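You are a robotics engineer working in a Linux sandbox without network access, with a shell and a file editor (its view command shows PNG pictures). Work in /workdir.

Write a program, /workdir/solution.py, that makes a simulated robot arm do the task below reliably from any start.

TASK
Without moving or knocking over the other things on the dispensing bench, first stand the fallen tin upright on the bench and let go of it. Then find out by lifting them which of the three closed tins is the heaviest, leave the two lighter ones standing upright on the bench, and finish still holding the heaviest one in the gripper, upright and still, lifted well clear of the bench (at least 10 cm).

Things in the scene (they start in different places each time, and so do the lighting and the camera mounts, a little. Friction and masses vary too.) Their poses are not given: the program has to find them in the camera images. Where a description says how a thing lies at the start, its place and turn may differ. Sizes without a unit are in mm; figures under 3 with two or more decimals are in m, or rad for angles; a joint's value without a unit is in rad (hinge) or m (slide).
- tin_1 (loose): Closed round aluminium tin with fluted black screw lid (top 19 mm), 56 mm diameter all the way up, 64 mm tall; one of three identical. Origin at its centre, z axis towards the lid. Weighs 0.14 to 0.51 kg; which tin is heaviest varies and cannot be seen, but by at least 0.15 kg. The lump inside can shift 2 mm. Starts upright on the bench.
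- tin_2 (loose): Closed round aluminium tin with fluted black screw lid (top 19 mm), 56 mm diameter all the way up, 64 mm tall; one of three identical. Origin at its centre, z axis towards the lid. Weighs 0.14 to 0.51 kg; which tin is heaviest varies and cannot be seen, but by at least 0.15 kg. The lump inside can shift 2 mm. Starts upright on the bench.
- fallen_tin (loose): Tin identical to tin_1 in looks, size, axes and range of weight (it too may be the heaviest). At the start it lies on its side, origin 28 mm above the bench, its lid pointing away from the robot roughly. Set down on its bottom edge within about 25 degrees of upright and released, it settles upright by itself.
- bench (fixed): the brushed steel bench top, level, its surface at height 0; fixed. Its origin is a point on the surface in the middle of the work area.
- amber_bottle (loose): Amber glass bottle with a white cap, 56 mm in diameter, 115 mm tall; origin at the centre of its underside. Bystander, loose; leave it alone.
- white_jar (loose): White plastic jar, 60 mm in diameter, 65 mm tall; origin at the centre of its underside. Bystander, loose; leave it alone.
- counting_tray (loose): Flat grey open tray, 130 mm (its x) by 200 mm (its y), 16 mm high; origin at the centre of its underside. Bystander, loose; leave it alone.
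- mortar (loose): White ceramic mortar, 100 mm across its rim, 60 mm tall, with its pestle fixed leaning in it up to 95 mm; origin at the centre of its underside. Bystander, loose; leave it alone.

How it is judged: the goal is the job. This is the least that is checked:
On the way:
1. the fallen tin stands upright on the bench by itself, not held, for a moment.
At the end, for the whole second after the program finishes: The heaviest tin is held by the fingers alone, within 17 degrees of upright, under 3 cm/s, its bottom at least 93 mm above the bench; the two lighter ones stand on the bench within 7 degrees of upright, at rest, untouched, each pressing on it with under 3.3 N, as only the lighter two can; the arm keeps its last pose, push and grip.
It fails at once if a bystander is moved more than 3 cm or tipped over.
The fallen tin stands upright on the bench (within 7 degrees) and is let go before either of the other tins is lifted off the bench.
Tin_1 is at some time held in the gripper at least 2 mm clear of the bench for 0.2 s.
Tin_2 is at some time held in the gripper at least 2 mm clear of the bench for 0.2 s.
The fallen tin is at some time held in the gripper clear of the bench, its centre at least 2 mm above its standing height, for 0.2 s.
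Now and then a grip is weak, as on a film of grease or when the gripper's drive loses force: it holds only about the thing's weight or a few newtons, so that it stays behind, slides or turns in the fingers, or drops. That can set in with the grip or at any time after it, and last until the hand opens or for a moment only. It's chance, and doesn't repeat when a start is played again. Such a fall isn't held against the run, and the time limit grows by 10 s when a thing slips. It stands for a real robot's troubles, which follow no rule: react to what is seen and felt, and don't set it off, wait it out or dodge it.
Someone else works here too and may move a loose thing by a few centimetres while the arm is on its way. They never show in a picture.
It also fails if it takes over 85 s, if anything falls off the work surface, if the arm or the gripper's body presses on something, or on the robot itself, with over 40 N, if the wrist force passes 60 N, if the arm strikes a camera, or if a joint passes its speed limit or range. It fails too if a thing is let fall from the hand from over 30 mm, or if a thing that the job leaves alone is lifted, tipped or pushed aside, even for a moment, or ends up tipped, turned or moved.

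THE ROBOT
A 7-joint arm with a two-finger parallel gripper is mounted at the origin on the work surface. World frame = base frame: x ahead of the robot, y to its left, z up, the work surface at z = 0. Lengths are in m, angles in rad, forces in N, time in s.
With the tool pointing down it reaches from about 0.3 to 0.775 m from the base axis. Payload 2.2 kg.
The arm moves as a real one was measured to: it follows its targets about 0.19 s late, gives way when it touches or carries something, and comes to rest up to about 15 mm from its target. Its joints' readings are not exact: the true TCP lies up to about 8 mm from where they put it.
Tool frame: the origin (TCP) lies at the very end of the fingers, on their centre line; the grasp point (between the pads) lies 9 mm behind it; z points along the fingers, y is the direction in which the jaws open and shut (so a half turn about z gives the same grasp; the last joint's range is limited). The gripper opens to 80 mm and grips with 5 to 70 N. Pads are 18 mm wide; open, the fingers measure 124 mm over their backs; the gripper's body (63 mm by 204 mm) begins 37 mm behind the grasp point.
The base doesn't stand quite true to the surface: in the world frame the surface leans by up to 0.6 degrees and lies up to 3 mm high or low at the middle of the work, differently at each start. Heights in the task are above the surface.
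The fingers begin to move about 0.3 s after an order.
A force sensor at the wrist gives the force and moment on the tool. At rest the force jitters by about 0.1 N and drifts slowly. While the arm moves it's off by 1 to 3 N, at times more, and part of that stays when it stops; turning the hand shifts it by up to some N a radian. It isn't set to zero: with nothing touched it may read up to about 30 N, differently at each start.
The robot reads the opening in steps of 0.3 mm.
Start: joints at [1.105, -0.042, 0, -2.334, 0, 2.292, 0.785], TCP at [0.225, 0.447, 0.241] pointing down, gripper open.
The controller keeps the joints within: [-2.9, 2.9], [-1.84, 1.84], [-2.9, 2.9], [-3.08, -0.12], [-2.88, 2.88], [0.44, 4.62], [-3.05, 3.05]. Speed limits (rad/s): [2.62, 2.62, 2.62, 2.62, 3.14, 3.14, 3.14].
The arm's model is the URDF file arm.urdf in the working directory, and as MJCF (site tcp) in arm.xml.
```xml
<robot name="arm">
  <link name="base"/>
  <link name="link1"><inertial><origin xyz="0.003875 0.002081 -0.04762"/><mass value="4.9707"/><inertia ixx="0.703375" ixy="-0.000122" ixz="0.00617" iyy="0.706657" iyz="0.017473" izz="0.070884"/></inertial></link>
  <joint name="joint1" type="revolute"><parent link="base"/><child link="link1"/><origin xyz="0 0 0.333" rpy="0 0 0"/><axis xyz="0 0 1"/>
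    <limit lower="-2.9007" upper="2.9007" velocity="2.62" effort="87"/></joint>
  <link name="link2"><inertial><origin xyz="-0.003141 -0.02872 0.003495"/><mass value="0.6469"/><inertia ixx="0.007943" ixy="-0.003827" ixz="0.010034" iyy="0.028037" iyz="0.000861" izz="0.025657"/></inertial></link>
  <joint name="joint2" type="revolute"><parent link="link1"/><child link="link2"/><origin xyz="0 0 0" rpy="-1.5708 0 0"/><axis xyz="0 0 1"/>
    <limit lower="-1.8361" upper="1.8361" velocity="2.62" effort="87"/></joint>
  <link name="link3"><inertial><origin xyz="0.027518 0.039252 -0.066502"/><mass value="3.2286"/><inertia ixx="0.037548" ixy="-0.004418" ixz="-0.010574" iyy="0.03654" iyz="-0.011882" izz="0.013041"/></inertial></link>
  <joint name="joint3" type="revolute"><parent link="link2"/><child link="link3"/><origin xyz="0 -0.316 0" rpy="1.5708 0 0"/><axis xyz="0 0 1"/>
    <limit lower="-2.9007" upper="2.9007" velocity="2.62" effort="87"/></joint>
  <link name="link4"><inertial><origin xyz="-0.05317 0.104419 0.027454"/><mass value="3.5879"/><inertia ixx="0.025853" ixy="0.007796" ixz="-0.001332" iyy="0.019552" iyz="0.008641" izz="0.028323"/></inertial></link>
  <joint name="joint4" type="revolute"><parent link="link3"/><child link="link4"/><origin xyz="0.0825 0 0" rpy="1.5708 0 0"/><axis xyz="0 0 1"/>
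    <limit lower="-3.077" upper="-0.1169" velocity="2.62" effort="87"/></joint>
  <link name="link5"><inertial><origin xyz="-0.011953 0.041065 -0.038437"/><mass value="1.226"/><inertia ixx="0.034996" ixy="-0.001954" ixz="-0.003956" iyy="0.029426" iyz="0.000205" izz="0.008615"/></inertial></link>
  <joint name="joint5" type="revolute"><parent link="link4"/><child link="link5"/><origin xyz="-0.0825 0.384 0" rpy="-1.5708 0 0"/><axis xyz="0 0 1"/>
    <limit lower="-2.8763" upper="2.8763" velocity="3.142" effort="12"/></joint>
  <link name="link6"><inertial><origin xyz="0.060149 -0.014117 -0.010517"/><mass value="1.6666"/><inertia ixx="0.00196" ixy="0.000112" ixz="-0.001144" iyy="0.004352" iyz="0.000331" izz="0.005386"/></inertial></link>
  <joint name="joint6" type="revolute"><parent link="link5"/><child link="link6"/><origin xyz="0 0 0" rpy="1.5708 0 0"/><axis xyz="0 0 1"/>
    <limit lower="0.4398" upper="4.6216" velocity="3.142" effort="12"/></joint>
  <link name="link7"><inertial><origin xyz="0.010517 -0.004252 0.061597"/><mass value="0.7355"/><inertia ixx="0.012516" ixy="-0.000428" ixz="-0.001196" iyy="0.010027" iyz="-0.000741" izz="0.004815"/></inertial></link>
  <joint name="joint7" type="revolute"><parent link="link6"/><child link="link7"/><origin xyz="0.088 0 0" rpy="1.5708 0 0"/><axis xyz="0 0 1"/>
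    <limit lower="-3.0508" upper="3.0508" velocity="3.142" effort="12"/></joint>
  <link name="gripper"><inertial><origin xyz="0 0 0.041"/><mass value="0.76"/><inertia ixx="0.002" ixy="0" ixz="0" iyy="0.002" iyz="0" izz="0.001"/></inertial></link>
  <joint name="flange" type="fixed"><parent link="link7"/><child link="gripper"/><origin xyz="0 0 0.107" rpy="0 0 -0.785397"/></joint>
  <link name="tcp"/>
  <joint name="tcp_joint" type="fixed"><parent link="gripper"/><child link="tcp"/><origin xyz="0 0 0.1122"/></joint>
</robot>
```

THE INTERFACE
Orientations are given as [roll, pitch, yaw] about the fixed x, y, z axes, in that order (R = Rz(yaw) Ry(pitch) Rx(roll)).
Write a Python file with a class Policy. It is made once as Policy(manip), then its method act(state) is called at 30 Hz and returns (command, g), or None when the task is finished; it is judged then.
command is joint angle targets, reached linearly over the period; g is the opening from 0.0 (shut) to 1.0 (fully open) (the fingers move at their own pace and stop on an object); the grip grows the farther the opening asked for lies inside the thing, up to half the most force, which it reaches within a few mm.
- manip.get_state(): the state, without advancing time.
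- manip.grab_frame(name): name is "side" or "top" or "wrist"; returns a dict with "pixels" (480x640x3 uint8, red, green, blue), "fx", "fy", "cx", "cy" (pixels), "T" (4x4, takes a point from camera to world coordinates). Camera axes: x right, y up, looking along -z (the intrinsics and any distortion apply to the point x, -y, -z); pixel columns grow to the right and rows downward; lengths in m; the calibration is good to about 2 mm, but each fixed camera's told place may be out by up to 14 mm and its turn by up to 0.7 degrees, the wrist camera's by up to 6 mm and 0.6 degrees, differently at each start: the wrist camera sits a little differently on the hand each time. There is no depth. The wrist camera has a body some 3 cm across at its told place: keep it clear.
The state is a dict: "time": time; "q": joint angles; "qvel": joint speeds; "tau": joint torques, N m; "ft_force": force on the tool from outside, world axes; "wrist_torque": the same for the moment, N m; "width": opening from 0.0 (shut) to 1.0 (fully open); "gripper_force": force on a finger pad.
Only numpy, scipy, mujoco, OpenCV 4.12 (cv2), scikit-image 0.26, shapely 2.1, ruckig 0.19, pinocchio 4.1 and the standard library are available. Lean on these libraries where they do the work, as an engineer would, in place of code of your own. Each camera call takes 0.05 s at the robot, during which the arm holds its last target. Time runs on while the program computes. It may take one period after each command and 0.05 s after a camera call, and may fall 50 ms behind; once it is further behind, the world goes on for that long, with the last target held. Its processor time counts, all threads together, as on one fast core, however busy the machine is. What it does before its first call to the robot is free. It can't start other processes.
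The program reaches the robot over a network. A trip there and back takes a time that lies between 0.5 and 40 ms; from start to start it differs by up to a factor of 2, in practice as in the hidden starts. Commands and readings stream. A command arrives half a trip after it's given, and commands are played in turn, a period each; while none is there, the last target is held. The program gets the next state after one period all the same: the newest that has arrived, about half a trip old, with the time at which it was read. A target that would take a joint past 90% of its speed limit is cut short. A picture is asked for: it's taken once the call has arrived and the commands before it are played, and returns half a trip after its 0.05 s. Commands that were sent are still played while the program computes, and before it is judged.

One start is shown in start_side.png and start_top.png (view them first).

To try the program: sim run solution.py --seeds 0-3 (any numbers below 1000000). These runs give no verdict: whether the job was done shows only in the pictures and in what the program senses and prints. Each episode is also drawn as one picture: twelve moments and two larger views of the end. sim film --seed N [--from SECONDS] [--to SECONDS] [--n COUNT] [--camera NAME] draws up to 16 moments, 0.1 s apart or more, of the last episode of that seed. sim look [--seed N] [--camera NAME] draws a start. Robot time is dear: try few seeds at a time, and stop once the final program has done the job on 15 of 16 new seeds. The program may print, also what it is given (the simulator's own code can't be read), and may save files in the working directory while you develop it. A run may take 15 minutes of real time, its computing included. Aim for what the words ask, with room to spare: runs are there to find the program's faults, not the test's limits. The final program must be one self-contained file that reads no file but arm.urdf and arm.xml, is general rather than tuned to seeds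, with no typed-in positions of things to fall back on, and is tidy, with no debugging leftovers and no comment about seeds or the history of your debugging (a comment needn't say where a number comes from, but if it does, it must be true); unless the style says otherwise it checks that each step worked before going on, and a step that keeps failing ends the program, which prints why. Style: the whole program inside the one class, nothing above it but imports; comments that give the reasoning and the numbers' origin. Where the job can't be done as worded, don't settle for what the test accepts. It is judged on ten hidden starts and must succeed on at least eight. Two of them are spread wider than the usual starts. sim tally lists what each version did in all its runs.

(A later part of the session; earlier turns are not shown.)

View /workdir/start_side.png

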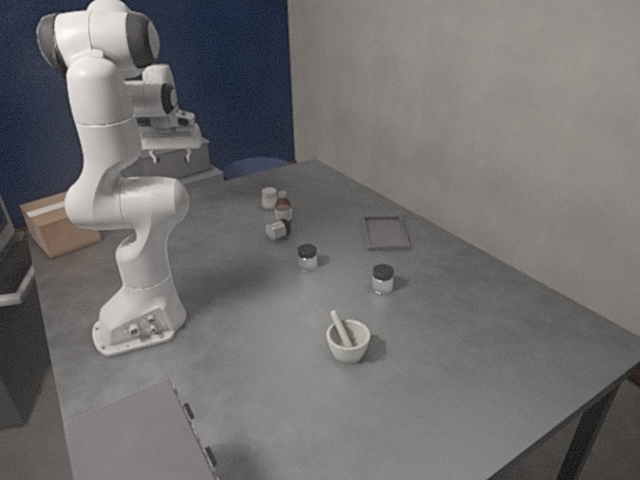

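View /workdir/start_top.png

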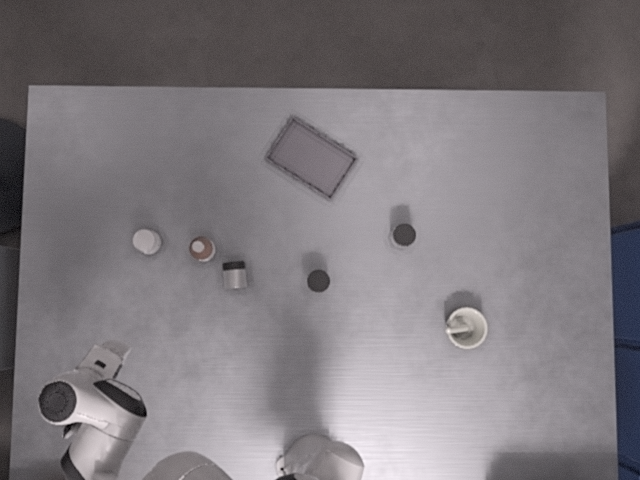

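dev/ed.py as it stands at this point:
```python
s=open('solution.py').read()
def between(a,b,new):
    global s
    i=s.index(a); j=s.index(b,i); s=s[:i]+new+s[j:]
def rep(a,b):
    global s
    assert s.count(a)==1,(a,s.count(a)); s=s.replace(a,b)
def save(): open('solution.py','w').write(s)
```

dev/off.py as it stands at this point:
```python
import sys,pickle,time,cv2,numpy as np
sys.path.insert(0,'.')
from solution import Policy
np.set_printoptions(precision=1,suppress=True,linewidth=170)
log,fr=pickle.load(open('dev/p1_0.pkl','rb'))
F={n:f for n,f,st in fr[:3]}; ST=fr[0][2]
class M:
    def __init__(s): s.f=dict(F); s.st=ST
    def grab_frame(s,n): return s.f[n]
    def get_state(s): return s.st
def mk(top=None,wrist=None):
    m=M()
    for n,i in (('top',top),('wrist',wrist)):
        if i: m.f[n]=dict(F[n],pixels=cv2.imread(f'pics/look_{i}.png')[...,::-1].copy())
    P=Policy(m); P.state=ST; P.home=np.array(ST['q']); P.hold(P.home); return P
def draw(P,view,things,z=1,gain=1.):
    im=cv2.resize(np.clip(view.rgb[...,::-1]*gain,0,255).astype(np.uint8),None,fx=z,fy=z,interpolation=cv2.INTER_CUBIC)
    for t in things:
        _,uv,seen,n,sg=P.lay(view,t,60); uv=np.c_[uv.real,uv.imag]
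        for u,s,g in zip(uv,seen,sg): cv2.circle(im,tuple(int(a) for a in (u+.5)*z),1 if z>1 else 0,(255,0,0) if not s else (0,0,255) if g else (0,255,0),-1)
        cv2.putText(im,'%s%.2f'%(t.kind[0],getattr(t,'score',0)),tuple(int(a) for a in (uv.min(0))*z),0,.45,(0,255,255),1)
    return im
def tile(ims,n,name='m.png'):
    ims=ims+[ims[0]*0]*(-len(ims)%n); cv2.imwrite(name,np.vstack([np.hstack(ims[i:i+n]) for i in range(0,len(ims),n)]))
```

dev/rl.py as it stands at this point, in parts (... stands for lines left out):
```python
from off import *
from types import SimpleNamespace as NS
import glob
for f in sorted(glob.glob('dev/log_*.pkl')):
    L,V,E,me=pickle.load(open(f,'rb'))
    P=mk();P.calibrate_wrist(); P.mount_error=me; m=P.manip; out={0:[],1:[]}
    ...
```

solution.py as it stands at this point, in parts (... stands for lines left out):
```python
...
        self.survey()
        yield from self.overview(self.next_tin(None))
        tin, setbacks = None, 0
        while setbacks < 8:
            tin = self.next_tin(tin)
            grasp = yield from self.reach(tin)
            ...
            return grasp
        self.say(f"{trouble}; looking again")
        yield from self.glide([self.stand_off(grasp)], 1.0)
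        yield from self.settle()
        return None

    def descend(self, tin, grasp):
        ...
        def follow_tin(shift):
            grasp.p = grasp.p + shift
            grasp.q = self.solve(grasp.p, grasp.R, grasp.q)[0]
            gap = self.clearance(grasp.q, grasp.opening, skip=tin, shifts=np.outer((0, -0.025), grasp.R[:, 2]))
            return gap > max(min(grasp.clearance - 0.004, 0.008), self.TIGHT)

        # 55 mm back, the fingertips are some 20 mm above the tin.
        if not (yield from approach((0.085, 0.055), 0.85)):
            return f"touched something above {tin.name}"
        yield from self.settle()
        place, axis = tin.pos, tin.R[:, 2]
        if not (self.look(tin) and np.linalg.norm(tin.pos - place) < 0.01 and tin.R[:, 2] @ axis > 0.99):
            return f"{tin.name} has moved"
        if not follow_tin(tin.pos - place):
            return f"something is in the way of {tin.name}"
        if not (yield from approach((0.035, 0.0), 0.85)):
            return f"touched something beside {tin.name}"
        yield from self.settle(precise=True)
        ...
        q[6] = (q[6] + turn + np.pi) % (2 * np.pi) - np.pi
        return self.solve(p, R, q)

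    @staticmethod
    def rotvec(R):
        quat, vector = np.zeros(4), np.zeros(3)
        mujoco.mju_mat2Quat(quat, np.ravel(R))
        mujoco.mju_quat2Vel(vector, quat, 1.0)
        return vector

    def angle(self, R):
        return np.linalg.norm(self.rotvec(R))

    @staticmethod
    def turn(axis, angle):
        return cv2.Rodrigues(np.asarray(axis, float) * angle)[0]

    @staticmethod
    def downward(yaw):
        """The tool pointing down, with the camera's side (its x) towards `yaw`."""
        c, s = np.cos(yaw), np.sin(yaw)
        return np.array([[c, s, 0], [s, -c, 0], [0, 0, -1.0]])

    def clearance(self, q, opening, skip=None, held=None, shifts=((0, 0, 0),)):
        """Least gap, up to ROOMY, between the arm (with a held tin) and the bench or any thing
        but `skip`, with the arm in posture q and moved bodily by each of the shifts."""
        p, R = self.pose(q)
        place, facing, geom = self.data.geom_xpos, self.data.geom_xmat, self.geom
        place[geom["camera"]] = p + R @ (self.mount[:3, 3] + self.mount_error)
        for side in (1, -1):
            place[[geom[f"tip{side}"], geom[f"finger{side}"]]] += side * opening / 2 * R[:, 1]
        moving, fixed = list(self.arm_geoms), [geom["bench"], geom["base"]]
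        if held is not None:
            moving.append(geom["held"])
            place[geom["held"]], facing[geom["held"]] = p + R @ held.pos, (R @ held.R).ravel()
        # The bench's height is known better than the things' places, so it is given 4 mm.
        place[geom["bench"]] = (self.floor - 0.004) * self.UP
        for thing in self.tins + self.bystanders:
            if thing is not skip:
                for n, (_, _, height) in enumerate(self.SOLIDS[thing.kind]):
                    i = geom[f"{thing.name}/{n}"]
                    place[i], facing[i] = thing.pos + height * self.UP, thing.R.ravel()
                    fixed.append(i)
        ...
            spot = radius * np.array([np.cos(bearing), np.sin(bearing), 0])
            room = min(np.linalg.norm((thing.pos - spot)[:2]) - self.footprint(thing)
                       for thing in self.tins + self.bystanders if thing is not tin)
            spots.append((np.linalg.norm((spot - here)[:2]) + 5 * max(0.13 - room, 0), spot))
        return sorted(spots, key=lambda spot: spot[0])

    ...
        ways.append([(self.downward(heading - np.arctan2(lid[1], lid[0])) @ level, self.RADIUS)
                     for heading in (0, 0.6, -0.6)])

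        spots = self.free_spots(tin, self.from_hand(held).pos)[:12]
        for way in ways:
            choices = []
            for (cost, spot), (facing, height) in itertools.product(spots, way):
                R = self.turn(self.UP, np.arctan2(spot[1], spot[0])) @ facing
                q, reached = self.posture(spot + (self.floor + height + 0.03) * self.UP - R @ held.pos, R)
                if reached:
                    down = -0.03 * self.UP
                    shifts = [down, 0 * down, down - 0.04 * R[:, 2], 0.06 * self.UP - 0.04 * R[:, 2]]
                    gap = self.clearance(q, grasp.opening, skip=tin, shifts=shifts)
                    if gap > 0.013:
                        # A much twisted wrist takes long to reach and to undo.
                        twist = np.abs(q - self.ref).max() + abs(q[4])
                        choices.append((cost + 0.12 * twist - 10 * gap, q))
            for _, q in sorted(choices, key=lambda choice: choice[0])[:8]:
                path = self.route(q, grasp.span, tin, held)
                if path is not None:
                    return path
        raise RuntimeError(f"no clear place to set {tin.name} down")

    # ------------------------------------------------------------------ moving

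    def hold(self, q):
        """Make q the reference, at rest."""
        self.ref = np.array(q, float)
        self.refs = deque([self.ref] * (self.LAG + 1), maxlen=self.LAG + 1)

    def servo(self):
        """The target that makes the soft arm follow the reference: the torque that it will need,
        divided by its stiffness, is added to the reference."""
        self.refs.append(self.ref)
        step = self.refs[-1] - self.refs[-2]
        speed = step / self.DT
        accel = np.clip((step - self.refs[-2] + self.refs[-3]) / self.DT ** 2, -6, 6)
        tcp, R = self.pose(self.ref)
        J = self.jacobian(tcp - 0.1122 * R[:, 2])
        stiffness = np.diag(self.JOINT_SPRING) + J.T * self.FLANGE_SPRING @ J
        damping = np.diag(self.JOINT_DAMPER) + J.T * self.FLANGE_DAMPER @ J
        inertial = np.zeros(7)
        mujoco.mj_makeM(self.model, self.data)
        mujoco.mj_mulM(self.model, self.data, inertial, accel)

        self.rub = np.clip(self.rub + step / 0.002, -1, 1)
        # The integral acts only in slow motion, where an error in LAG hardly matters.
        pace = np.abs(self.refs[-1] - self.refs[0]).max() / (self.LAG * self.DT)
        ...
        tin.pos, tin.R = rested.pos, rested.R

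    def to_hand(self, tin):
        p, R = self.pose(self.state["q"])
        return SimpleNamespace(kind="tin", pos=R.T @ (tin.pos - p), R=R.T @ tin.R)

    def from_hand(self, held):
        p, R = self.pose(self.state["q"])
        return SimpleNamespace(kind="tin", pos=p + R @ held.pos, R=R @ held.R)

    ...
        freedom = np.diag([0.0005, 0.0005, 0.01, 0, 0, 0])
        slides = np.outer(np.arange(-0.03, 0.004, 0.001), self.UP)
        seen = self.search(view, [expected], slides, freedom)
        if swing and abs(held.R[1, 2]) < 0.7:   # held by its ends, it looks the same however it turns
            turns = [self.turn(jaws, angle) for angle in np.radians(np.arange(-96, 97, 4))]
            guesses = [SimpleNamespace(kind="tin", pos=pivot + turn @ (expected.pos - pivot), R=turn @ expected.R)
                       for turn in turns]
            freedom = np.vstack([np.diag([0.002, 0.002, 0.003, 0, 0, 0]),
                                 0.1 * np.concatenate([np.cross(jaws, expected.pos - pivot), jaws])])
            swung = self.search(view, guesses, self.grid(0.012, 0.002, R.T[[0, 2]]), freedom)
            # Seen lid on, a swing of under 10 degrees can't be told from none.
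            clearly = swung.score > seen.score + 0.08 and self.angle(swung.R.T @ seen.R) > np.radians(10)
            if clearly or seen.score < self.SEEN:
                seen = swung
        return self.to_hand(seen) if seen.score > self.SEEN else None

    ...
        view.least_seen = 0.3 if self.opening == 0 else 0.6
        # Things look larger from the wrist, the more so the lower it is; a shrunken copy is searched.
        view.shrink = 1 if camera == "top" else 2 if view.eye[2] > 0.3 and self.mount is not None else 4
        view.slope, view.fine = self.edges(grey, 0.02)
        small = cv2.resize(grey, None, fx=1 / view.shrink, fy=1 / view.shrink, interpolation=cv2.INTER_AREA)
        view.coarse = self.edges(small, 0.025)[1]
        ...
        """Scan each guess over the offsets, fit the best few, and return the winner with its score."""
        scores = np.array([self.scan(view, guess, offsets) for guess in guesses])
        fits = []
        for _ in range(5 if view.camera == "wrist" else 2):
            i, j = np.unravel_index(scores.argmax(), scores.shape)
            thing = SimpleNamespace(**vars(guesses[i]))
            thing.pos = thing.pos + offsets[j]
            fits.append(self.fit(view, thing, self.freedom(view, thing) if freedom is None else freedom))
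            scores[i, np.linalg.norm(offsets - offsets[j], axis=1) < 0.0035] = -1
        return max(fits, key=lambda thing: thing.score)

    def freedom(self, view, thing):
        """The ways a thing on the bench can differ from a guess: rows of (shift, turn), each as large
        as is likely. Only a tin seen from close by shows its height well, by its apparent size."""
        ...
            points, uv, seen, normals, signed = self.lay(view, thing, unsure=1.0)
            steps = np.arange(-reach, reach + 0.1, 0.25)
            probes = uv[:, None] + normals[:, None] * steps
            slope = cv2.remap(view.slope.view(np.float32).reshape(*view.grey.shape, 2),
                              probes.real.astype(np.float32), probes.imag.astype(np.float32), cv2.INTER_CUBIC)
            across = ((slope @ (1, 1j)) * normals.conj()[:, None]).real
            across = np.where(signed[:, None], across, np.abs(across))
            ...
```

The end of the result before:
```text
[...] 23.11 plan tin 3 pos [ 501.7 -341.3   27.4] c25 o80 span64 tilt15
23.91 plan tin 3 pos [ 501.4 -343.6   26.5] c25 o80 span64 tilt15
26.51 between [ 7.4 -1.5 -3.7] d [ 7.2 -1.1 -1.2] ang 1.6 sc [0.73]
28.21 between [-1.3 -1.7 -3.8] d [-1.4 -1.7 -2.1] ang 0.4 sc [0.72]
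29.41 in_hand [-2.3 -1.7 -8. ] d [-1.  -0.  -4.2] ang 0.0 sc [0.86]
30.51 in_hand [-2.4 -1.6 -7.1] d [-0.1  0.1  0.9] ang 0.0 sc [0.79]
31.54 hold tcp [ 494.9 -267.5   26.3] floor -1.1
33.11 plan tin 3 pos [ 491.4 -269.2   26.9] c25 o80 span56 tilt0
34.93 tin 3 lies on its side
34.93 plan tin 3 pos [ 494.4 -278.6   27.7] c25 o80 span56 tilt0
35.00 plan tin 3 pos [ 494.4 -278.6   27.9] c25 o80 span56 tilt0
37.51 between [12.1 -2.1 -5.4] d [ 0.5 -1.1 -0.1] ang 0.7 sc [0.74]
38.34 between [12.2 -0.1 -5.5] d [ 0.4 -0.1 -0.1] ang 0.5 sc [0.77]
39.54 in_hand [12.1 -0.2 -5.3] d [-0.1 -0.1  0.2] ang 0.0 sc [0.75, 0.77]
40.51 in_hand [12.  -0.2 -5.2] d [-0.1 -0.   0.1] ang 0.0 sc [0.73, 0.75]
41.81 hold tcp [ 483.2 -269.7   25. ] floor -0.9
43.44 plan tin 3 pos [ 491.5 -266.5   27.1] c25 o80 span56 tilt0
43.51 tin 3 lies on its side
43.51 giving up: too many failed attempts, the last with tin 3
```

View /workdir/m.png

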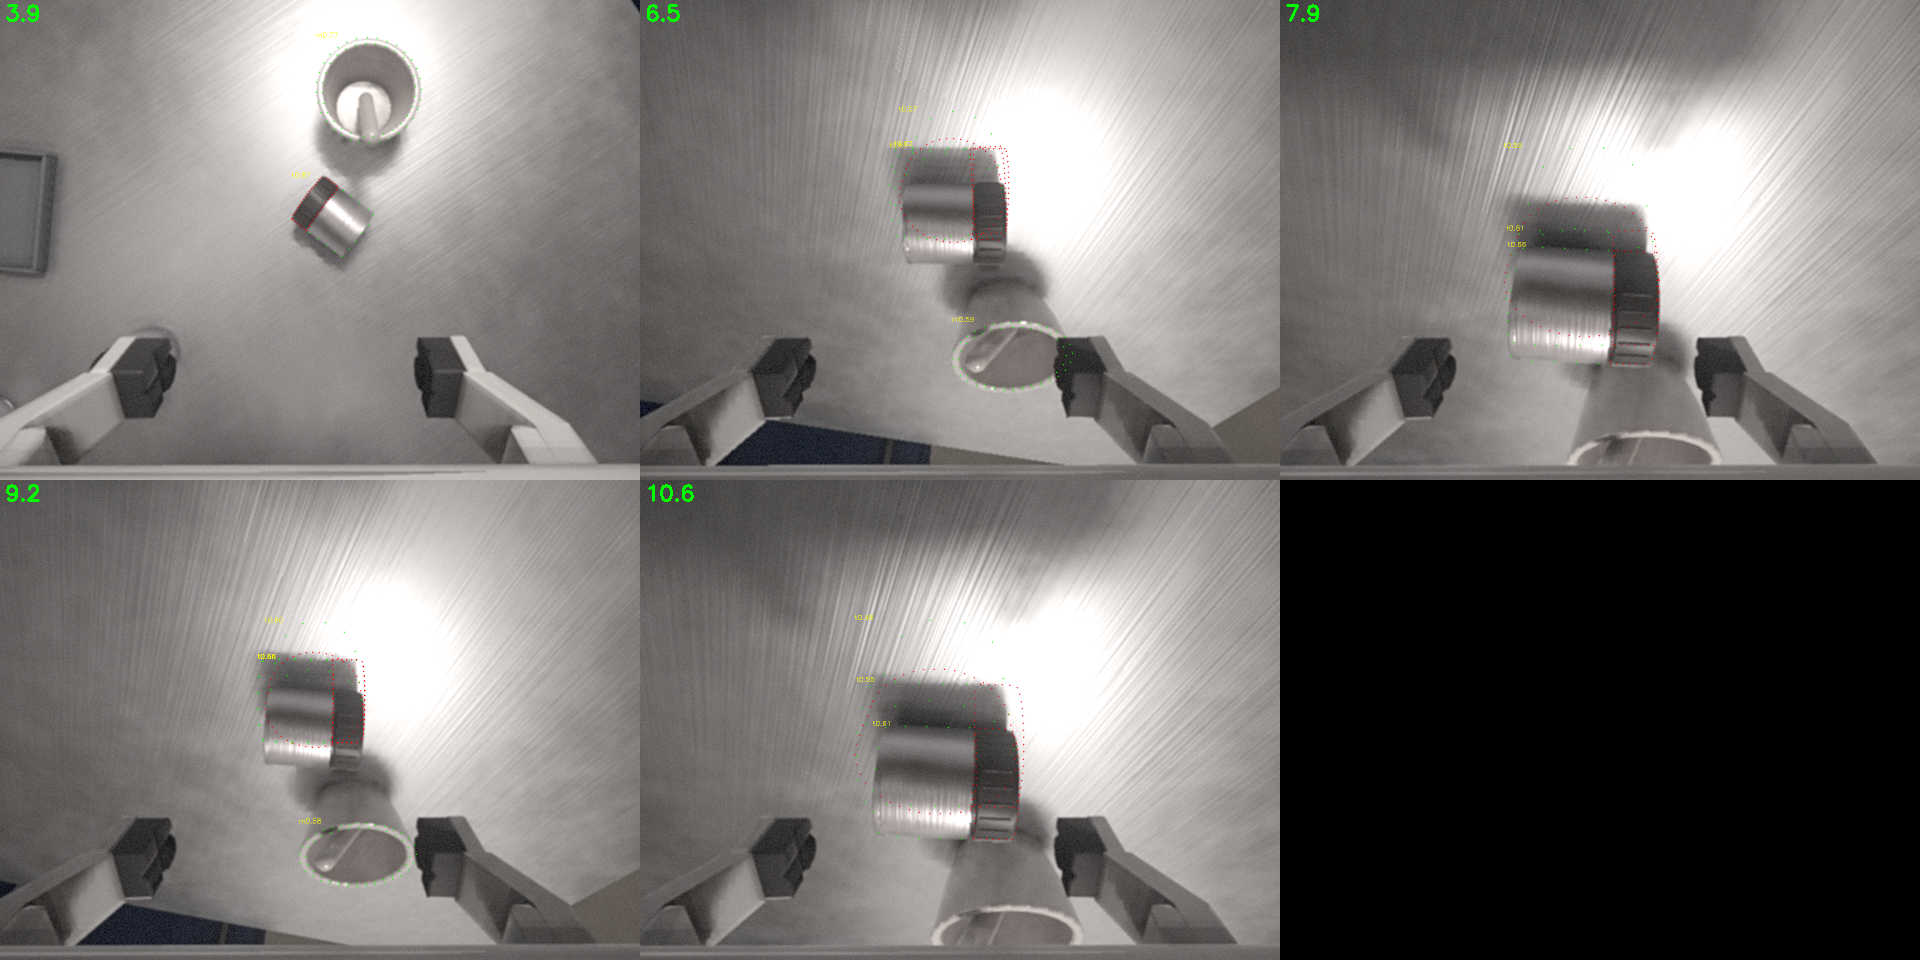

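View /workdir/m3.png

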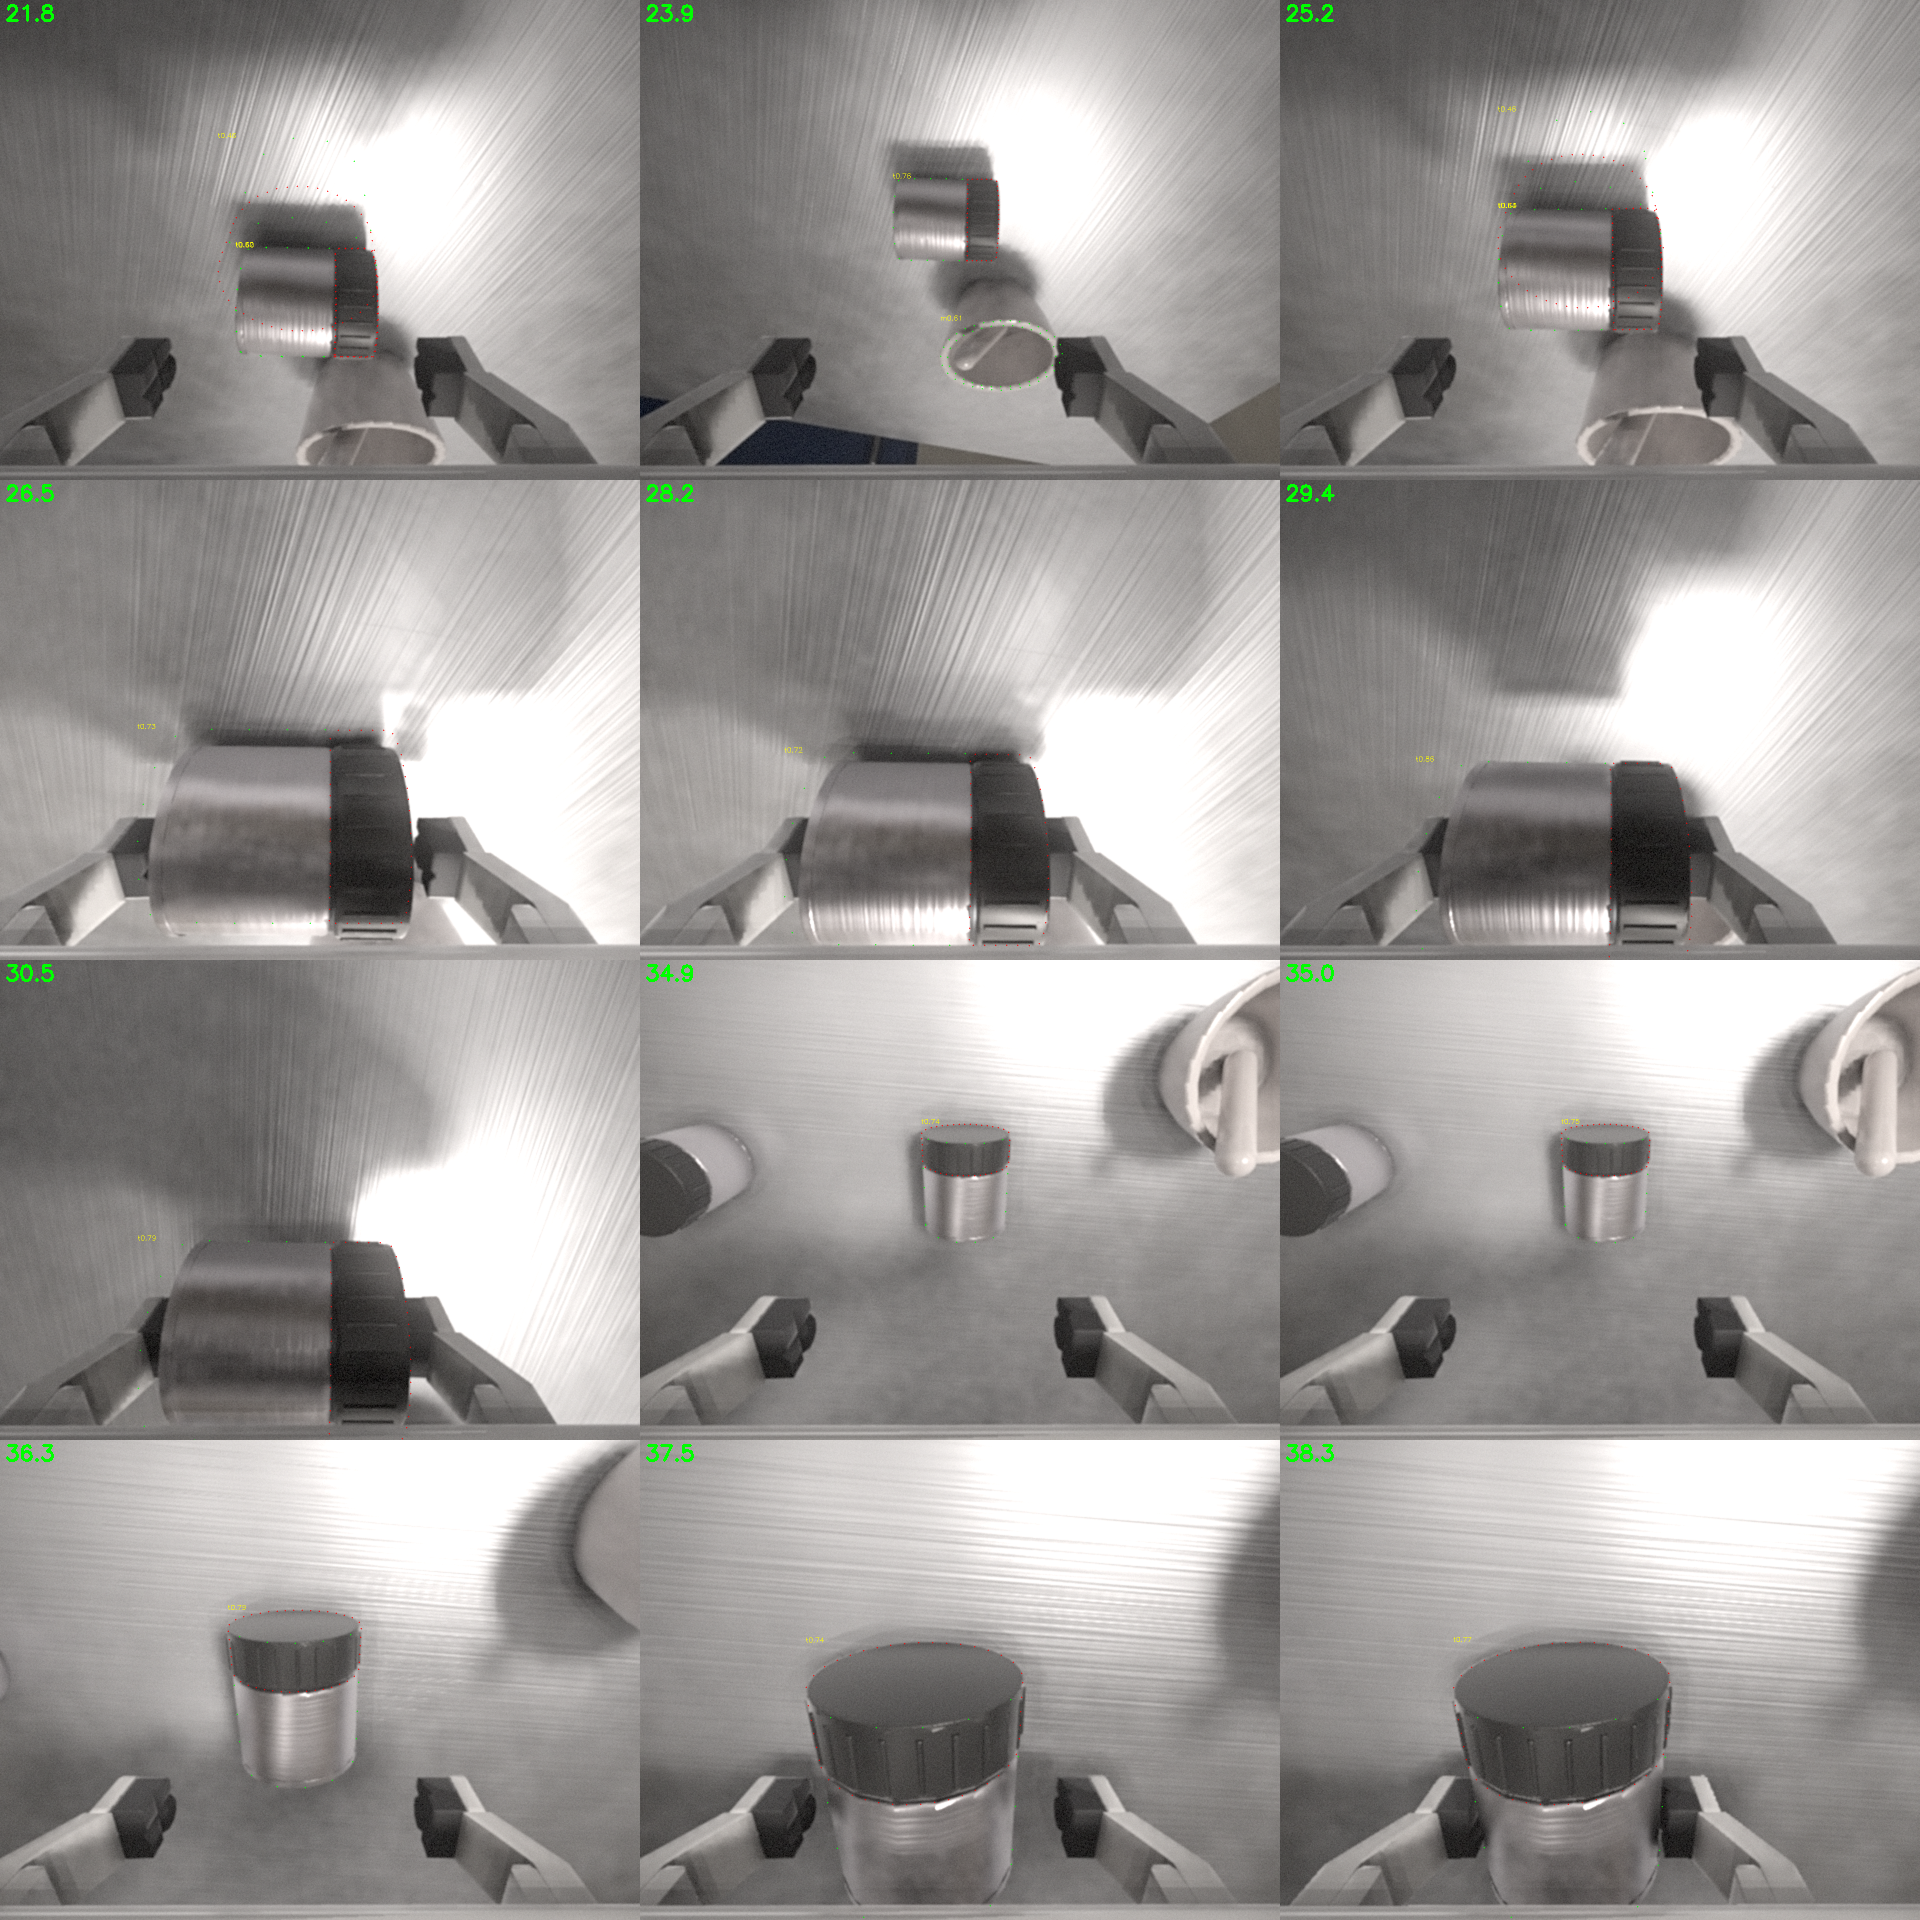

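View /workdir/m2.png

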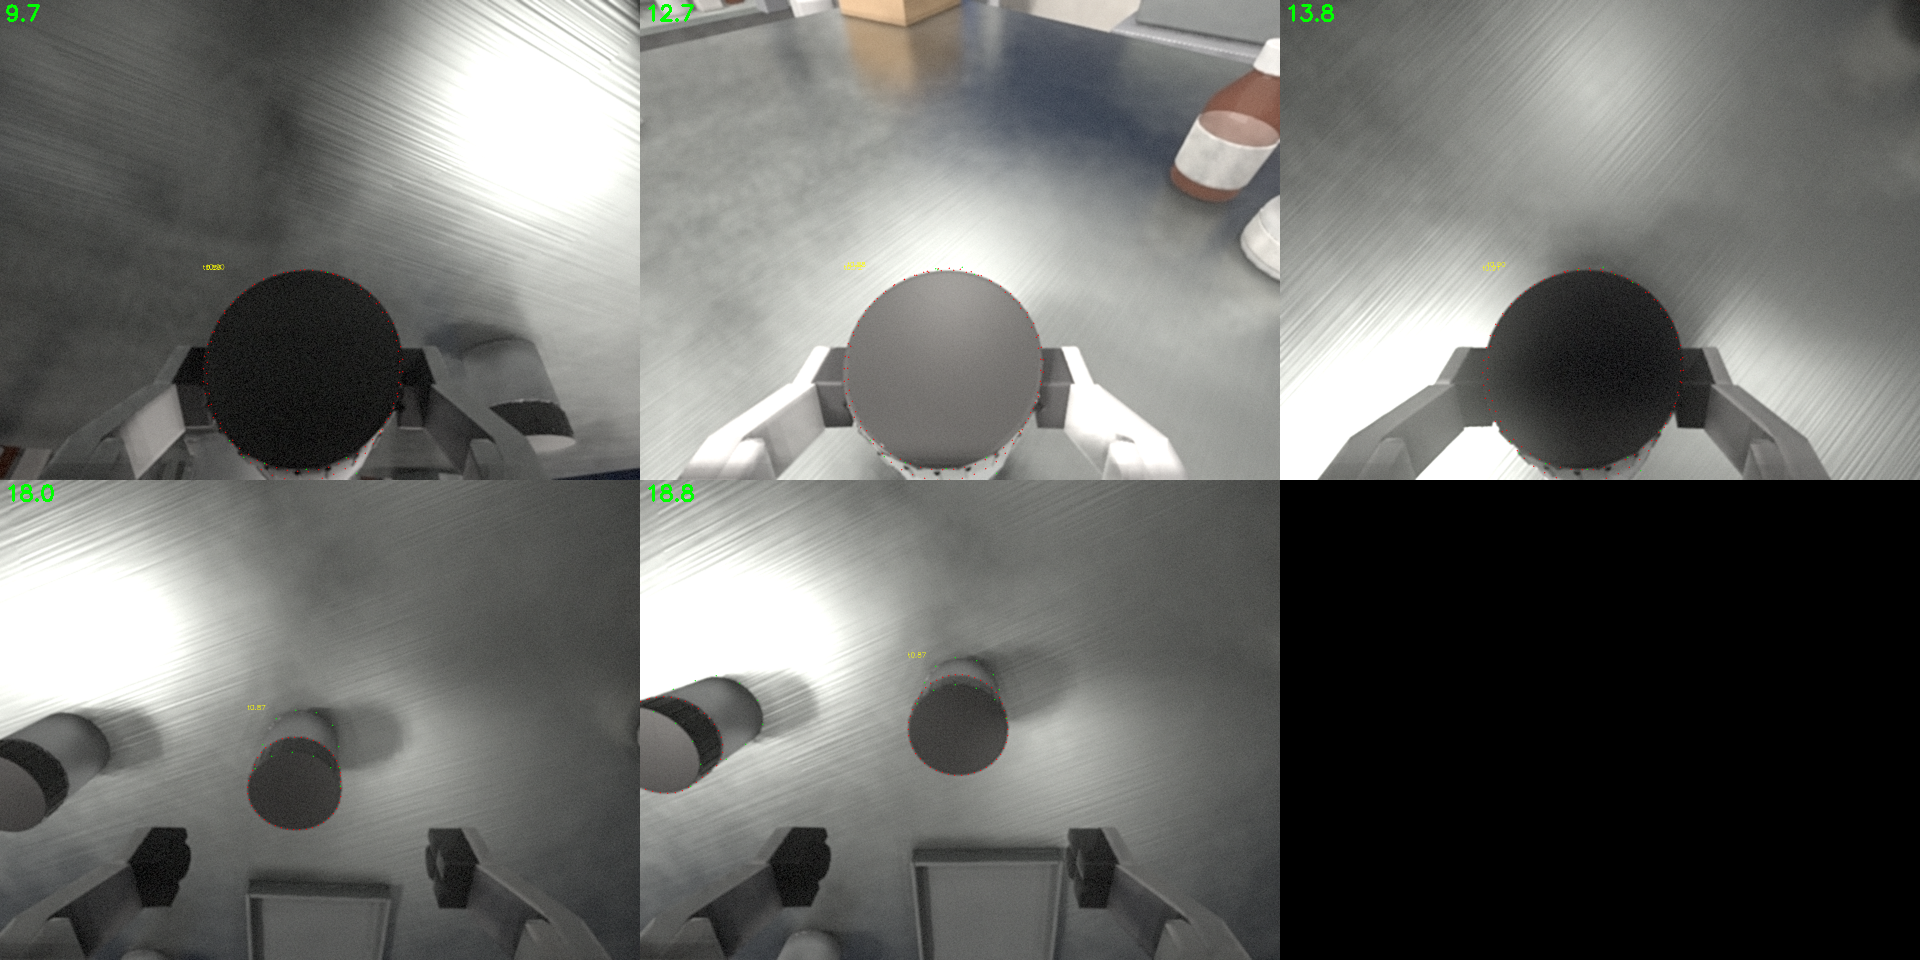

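```bash
cd /workdir; cat > dev/ed13.py <<'E'
from ed import *
between('''        view.slope, view.fine = self.edges(grey, 0.02)''','''        p, R = self.pose(self.state["q"])
        if camera == "top":''','''        self.find_edges(view)

''')
between('''    @staticmethod
    def edges(grey''','''    @staticmethod
    def project''','''    @staticmethod
    def find_edges(view):
        """Add to the view the brightness gradient, as complex numbers, and a fine and a coarse pair
        of edge direction maps that level off at 1. The first of a pair tells dark from light; the
        second has the angle doubled, and doesn't."""
        def gradient(blur):
            smooth = cv2.GaussianBlur(view.grey, (0, 0), blur)
            return smooth, np.dstack([cv2.Sobel(smooth, cv2.CV_32F, *order) / 8 for order in ((1, 0), (0, 1))])

        def directions(relative, faint):
            relative = relative.view(np.complex64)[..., 0]
            size = np.abs(relative)
            scaled = relative / (size ** 2 + faint ** 2)
            return np.stack([scaled * size, scaled * relative])

        smooth, slope = gradient(1.0)
        if view.camera == "wrist":
            # From close by, shadows and reflections in the bench have soft edges. More blur takes
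            # over half the slope off a sharp edge but little off a soft one, which is played down.
            kept = np.linalg.norm(gradient(3.0)[1], axis=2) / (np.linalg.norm(slope, axis=2) + 0.01)
            slope *= np.clip((0.85 - kept) / 0.3, 0.15, 1)[..., None]
        relative = slope / (smooth[..., None] + 12)
        view.slope, view.fine = slope, directions(relative, 0.02)
        if view.shrink > 1:
            small = cv2.resize(relative, None, fx=1 / view.shrink, fy=1 / view.shrink, interpolation=cv2.INTER_AREA)
            relative = view.shrink * cv2.GaussianBlur(small, (0, 0), 1.0)
        view.coarse = directions(relative, 0.025)

''')
rep('''            slope = cv2.remap(view.slope.view(np.float32).reshape(*view.grey.shape, 2),
                              probes.real.astype(np.float32), probes.imag.astype(np.float32), cv2.INTER_CUBIC)''','''            slope = cv2.remap(view.slope, probes.real.astype(np.float32), probes.imag.astype(np.float32),
                              cv2.INTER_CUBIC)''')
between('''        for _ in range(5 if view.camera''','''        return max(fits, key=lambda thing: thing.score)

    def freedom''','''        # The first starts lie close together, to find the best fit there; the later ones far apart.
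        for apart in (0.0035, 0.0035, 0.01, 0.01, 0.01, 0.01) if view.camera == "wrist" else (0.0035, 0.0035):
            i, j = np.unravel_index(scores.argmax(), scores.shape)
            if scores[i, j] < 0.1 and fits:
                break
            thing = SimpleNamespace(**vars(guesses[i]))
            thing.pos = thing.pos + offsets[j]
            fits.append(self.fit(view, thing, self.freedom(view, thing) if freedom is None else freedom))
            scores[i if apart < 0.01 else slice(None), np.linalg.norm(offsets - offsets[j], axis=1) < apart] = -1
''')
rep('''        if swing and abs(held.R[1, 2]) < 0.7:   # held by its ends, it looks the same however it turns
''','''        # Seen lid on, a large swing with a slide can mimic no movement at all, so a swing is sought
        # only once the tin has plainly moved. Held by its ends, it looks alike however it turns.
        moved = seen.score < 0.55 or np.linalg.norm(seen.pos - expected.pos) > 0.003
        if swing and moved and abs(held.R[1, 2]) < 0.7:
''')
rep('''            # Seen lid on, a swing of under 10 degrees can't be told from none.
            clearly = swung.score > seen.score + 0.08 and self.angle(swung.R.T @ seen.R) > np.radians(10)
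            if clearly or seen.score < self.SEEN:
''','''            if swung.score > seen.score + 0.1:
''')
rep('self.grid(0.012, 0.002, R.T[[0, 2]]), freedom)','self.grid(0.008, 0.002, R.T[[0, 2]]), freedom)')
between('''        yield from self.settle()
        place, axis''','''        if not (yield from approach((0.035''','''        for _ in range(3):
            yield from self.settle()
            place, axis = tin.pos, tin.R[:, 2]
            if not (self.look(tin) and tin.R[:, 2] @ axis > 0.99 and follow_tin(tin.pos - place)):
                return f"{tin.name} or a neighbour has moved"
            if np.linalg.norm(tin.pos - place) < 0.008:
                break
            self.say(f"{tin.name} has moved; following it")
            if not (yield from approach((0.055,), 0.6)):
                return f"touched something above {tin.name}"
        else:
            return f"{tin.name} does not stay put"
''')
rep('''            gap = self.clearance(grasp.q, grasp.opening, skip=tin, shifts=np.outer((0, -0.025), grasp.R[:, 2]))
''','''            way_in = np.outer((0, -0.025, -0.055), grasp.R[:, 2])
            gap = self.clearance(grasp.q, grasp.opening, skip=tin, shifts=way_in)
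''')
rep('5 * max(0.13 - room, 0)','5 * max(0.14 - room, 0)')
between('''        ways = []
''','''    # ------------------------------------------------------------------ moving''','''        spots = self.free_spots(tin, self.from_hand(held).pos)

        def postures(facings, height):
            choices = []
            for (cost, spot), facing in itertools.product(spots[:12], facings):
                R = self.turn(self.UP, np.arctan2(spot[1], spot[0])) @ facing
                q, reached = self.posture(spot + (self.floor + height + 0.03) * self.UP - R @ held.pos, R)
                if reached:
                    down = -0.03 * self.UP
                    shifts = [down, 0 * down, down - 0.04 * R[:, 2], 0.06 * self.UP - 0.04 * R[:, 2]]
                    gap = self.clearance(q, grasp.opening, skip=tin, shifts=shifts)
                    # A much twisted wrist takes long to reach and to undo.
                    twist = np.abs(q - self.ref).max() + abs(q[4])
                    if gap > 0.013:
                        choices.append((cost + 0.12 * twist - 10 * gap, q))
            return [q for _, q in sorted(choices, key=lambda choice: choice[0])]

        def leaves_room(q):
            """Whether the tin, laid down from there, could be given a well-leaning grasp."""
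            p, R = self.pose(q)
            laid = self.placed("tin", p + R @ held.pos, np.arctan2(*(R @ axis)[1::-1]))
            _, point, R, _ = next(self.grasp_options(laid))
            q, reached = self.posture(point + self.PAD * R[:, 2], R)
            return reached and self.clearance(q, self.STROKE, skip=tin, shifts=np.outer((0, 0.04), self.UP)) > 0.018

        def goals():
            if abs(axis[1]) < 0.3 and lean < np.radians(18.5):
                pitch = self.turn(y, np.pi / 2 - dip - lean)
                facings = [self.downward(heading) @ pitch for heading in np.radians(np.arange(-120, 121, 30))]
                yield from postures(facings, self.HALF * np.cos(lean) + self.RADIUS * np.sin(lean))[:10]
            # On its side, with the lid more or less away from the robot.
            level = np.eye(3) if abs(axis[1]) > 0.7 else self.turn(y, -dip)
            lid = np.arctan2(*(self.downward(0) @ level @ axis)[1::-1])
            facings = [self.downward(heading - lid) @ level for heading in (0, 0.6, -0.6)]
            yield from sorted(postures(facings, self.RADIUS), key=lambda q: not leaves_room(q))[:10]

        for goal in goals():
            path = self.route(goal, grasp.span, tin, held)
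            if path is not None:
                return path
        raise RuntimeError(f"no clear place to set {tin.name} down")

''')
rep('while setbacks < 8:','while setbacks < 10:')
save()
E
PYTHONPATH=dev python dev/ed13.py
cat > dev/rl.py <<'E'
from off import *
from types import SimpleNamespace as NS
import glob
bad=[];tm=[]
for f in sorted(glob.glob('dev/log_*.pkl')):
    if len(sys.argv)>1 and f[8:13] not in sys.argv: continue
    L,V,E,me=pickle.load(open(f,'rb'))
    P=mk();P.calibrate_wrist(); P.mount_error=me; m=P.manip; out={0:[],1:[],2:[],3:[]}
    for v in V[2:]:
        if v['cam']!='wrist' or not v['fits']: continue
        p,R=P.pose(v['st']['q']); T=np.eye(4);T[:3,:3]=v['R'];T[:3,3]=v['eye']-R@me
        m.f['wrist']=dict(F['wrist'],pixels=v['rgb'],T=T); m.st=P.state=v['st']; P.opening=0 if v['st']['width']<.82 else .08
        if 'tag' in v:
            tag,hp,hR=v['tag']; h=NS(kind='tin',pos=hp,R=hR); res=[];o=P.search
            def s(*a,**k): r=o(*a,**k);res.append(r);return r
            P.search=s
            if tag=='in_hand': r=P.in_hand(h,swing=abs(hR[2,2])<.9)
            else: r=P.between_fingers(P.from_hand(h),.012 if P.opening else .004); r=r and P.to_hand(r)
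            P.search=o
            out[2 if tag=='between' else 3].append('%s[%s]'%('none' if r is None else '%.0f'%(np.linalg.norm(r.pos-hp)*1e3)+('/%.0fd'%np.degrees(P.angle(r.R.T@hR)) if P.angle(r.R.T@hR)>.06 else ''),','.join('%.0f'%(x.score*100) for x in res))); continue
        if p[2]<.06 or P.opening==0: continue
        k,pp,RR,sc=max([x for x in v['fits'][:3] if x[0]=='tin' and np.linalg.norm(x[1]-v['fits'][0][1])<.05],key=lambda x:x[3]); ly=RR[2,2]<.7
        P.floor=0.002; g=P.placed('tin',pp+np.random.uniform(-.02,.02,3),np.arctan2(RR[1,2],RR[0,2])+np.random.uniform(-.08,.08) if ly else None); g.mapped=None; P.tins=[g]
        t=time.process_time(); ok=P.look(g); tm.append(time.process_time()-t); h=.028 if ly else .032; d=np.linalg.norm((g.pos-pp)[:2])*1e3
        _,uv,_,n,sg=P.lay(w:=P.picture('wrist'),g); sc2=(P.agreement(w,w.fine,1,uv,n,sg)+P.agreement(w,w.coarse,w.shrink,uv,n,sg))/2
        out[int(ly)].append('%s%.0f[%.0f]%s%s'%('H' if p[2]>.2 else 'm' if p[2]<.12 else '',(g.pos[2]-h)*1e3,sc2*100,' D%.0f'%d if d>3 else '','' if ok and P.lying(g)==ly else ' BAD'))
    print(f[8:13],'lying',' '.join(out[1]),'\n   up',' '.join(out[0]),'\n   btw',' '.join(out[2]),'\n   inh',' '.join(out[3]))
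print(np.mean(tm),np.max(tm))
E
python dev/rl.py
```

```text
01285 lying H7[79] 8[78] 7[76] 7[80] 7[80] 7[80] 7[83] 6[83] 7[76] 
   up 6[86] 6[86] 6[86] 5[85] 5[85] 4[85] 5[86] 5[87] 
   btw 5[71] 3[63] 7[63] 2[68] 2[65] 5[71] 4[64] 2[84] 0[86] 1[77] 0[76] 1[75] 0[72] 2[69] 0[70] 1[80] 0[79] 
   inh 0[53] 1[64] 0[88] 0[89] 1[80] 0[77] 1[73] 1[82] 0[74]
05260 lying H2[5] D20 BAD 0[75] D8 3[76] m5[72] 4[84] 4[85] m4[78] 
   up 4[88] 5[88] m5[87] 4[88] 3[87] m3[88] 3[87] 3[85] m3[84] 3[87] 5[86] m5[88] 
   btw 1[71] 2[71] 2[71] 1[64] 1[76] 0[75] 0[76] 0[75] 1[71] 1[67] 0[80] 0[81] 
   inh 1[75] 0[74] 0[82] 0[81] 1[83] 0[84] 1[76] 2[81] 0[88]
10638 lying H3[84] 2[83] m2[84] 
   up 3[85] 3[84] m3[88] 3[86] 5[67] m6[77] 5[73] 6[80] m7[65] 
   btw 2[70] 0[66] 1[79] 1[76] 1[82] 1[80] 1[77] 0[76] 
   inh 0[86] 1[83] 1[78] 1[80] 1[72] 1[80]
20433 lying H5[80] 5[83] 6[75] 5[90] 5[90] 
   up 5[86] 5[86] 5[86] 5[85] 5[86] 6[80] 
   btw 2[65] 1[61] 2[87] 0[80] 3[72] 0[72] 2[75] 0[75] 2[65] 0[76] 
   inh 1[67] 1[61] 0[85] 1[82] 0[79] 0[79] 0[83] 0[74]
26740 lying H1[76] 0[92] m1[93] 0[91] 0[91] m1[93] 
   up 1[87] 1[85] m0[86] 0[85] 1[84] m1[84] 1[85] -0[85] m-1[83] -0[85] 0[87] m0[88] 
   btw 1[86] 0[78] 1[86] 0[78] 1[70] 0[70] 1[73] 0[79] 1[70] 1[73] 1[81] 0[78] 
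   inh 0[78] 1[80] 1[79] 1[76] 1[83] 1[78] 1[80] 1[78]
32824 lying H4[61] -1[84] 
   up 2[83] 2[82] 2[83] 3[83] 3[83] 4[83] 
   btw 4[90] 1[89] 1[71] 1[76] 1[68] 0[76] 1[72] 0[71] 
   inh 1[95] 1[89] 0[78] 1[79] 1[73] 1[64]
41775 lying H4[77] 3[73] 
   up 3[84] 3[85] 3[84] 2[84] 2[85] 3[84] 3[85] 3[83] 3[87] 
   btw 3[68] 1[55] 1[71] 0[75] 2[70] 0[79] 2[68] 0[72] 2[73] 0[72] 
   inh 2[80] 3[89] 1[85] 0[84] 0[79] 1[78] 0[70]
41975 lying H5[75] 5[75] m5[70] 
   up 6[84] 6[84] m6[86] 6[83] 7[83] m6[85] 7[82] 8[85] m8[86] 8[86] 6[83] m6[85] 
   btw 2[68] 0[58] 1[72] 1[63] 1[76] 0[73] 1[78] 0[68] 1[71] 0[62] 
   inh 0[82] 0[71] 2[78] 2[70] 1[78] 1[73] 2[68] 1[80]
49330 lying H2[0] D23 BAD 6[85] 
   up 6[84] 6[84] 6[84] 6[86] 6[86] 7[84] 7[84] 6[85] 
   btw 2[76] 0[84] 2[69] 0[67] 2[74] 0[76] 2[78] 0[73] 2[72] 0[71] 
   inh 0[83] 0[84] 2[71] 1[78] 1[82] 0[78] 1[81]
54061 lying H-1[87] -1[67] D23 m-0[58] -1[58] D25 m4[58] D9 -1[62] D25 m-0[59] -1[59] D27 m-1[59] -1[58] D26 m-0[58] -1[59] D28 m-1[58] -1[69] m-1[56] 0[71] 0[71] m-1[73] 0[70] 
   up  
   btw 7[65] 2[58] 1[71] 0[73] 
   inh 4[81] 1[78] 0[73] 0[71]
54185 lying H6[78] 3[89] m4[87] 
   up 5[85] 5[85] m5[87] 5[84] 4[84] m4[84] 4[84] 4[84] m4[81] 4[84] 5[82] m5[81] 
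   btw 1[80] 0[73] 1[79] 1[85] 1[71] 1[83] 1[65] 0[69] 1[70] 0[69] 
   inh 1[77] 2[84] 1[92] 1[89] 0[68] 1[75] 1[74]
62409 lying H2[65] 3[75] 
   up 4[80] 4[80] 4[80] 3[83] 3[81] 4[83] 4[81] 4[81] 
   btw 2[80] 0[81] 2[64] 0[76] 2[67] 0[75] 2[72] 0[72] 2[71] 0[77] 
   inh 0[83] 0[90] 0[81] 1[79] 2[78] 0[80] 0[69]
63334 lying H-0[86] -2[75] -2[74] -2[74] 
   up 0[84] 0[82] 0[83] 0[81] 0[82] -0[80] -1[80] 0[82] 
   btw 2[63] 1[56] 2[64] 1[54] 3[78] 0[71] 3[75] 1[69] 3[73] 0[68] 3[77] 0[71] 
   inh 1[78] 1[74] 1[79] 1[72] 1[74] 1[76] 0[73]
63355 lying H2[81] 1[82] m2[76] 
   up 2[87] 2[86] m2[86] 1[87] 3[87] m3[87] 3[86] 5[86] m5[84] 
   btw 2[68] 0[59] 0[77] 0[83] 1[75] 0[80] 1[70] 0[72] 
   inh 0[84] 1[84] 1[87] 1[84] 0[70] 0[72]
68537 lying H3[82] -1[86] 
   up -0[86] -0[87] -0[87] 1[85] 1[85] 4[76] 4[70] 4[67] 4[74] D3 
   btw 2[75] 1[69] 2[68] 0[80] 2[68] 0[76] none[44] 1[64] 4[60] 1[75] 
   inh 1[76] 2[85] 1[84] 0[83] 6[81] 2[84] 0[78]
79297 lying H1[81] 0[82] 
   up 2[85] 2[86] 2[85] 1[86] 1[85] 4[85] 4[86] 1[85] 
   btw 3[73] 1[61] 2[61] 0[79] 3[68] 1[72] 2[63] 1[67] 2[64] 1[75] 
   inh 1[80] 2[83] 1[81] 0[68] 1[80] 0[69] 0[73]
88837 lying H3[82] 0[74] m2[68] 
   up 2[84] 2[82] m2[84] 2[82] 4[81] m4[84] 4[83] 6[71] m6[59] 
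   btw 2[66] 0[60] 1[79] 0[66] 1[79] 0[68] 1[73] 0[69] 
   inh 0[81] 0[76] 1[78] 1[75] 0[64] 1[71]
94890 lying H5[86] 5[87] 7[77] 
   up 5[85] 5[83] 5[84] 6[84] 6[84] 2[84] 
   btw 1[73] 1[75] 2[79] 0[74] 3[80] 0[77] 3[77] 1[72] 
   inh 0[76] 1[75] 1[77] 1[83] 0[80] 0[73]
0.05194941236796528 0.14453912299999772
```

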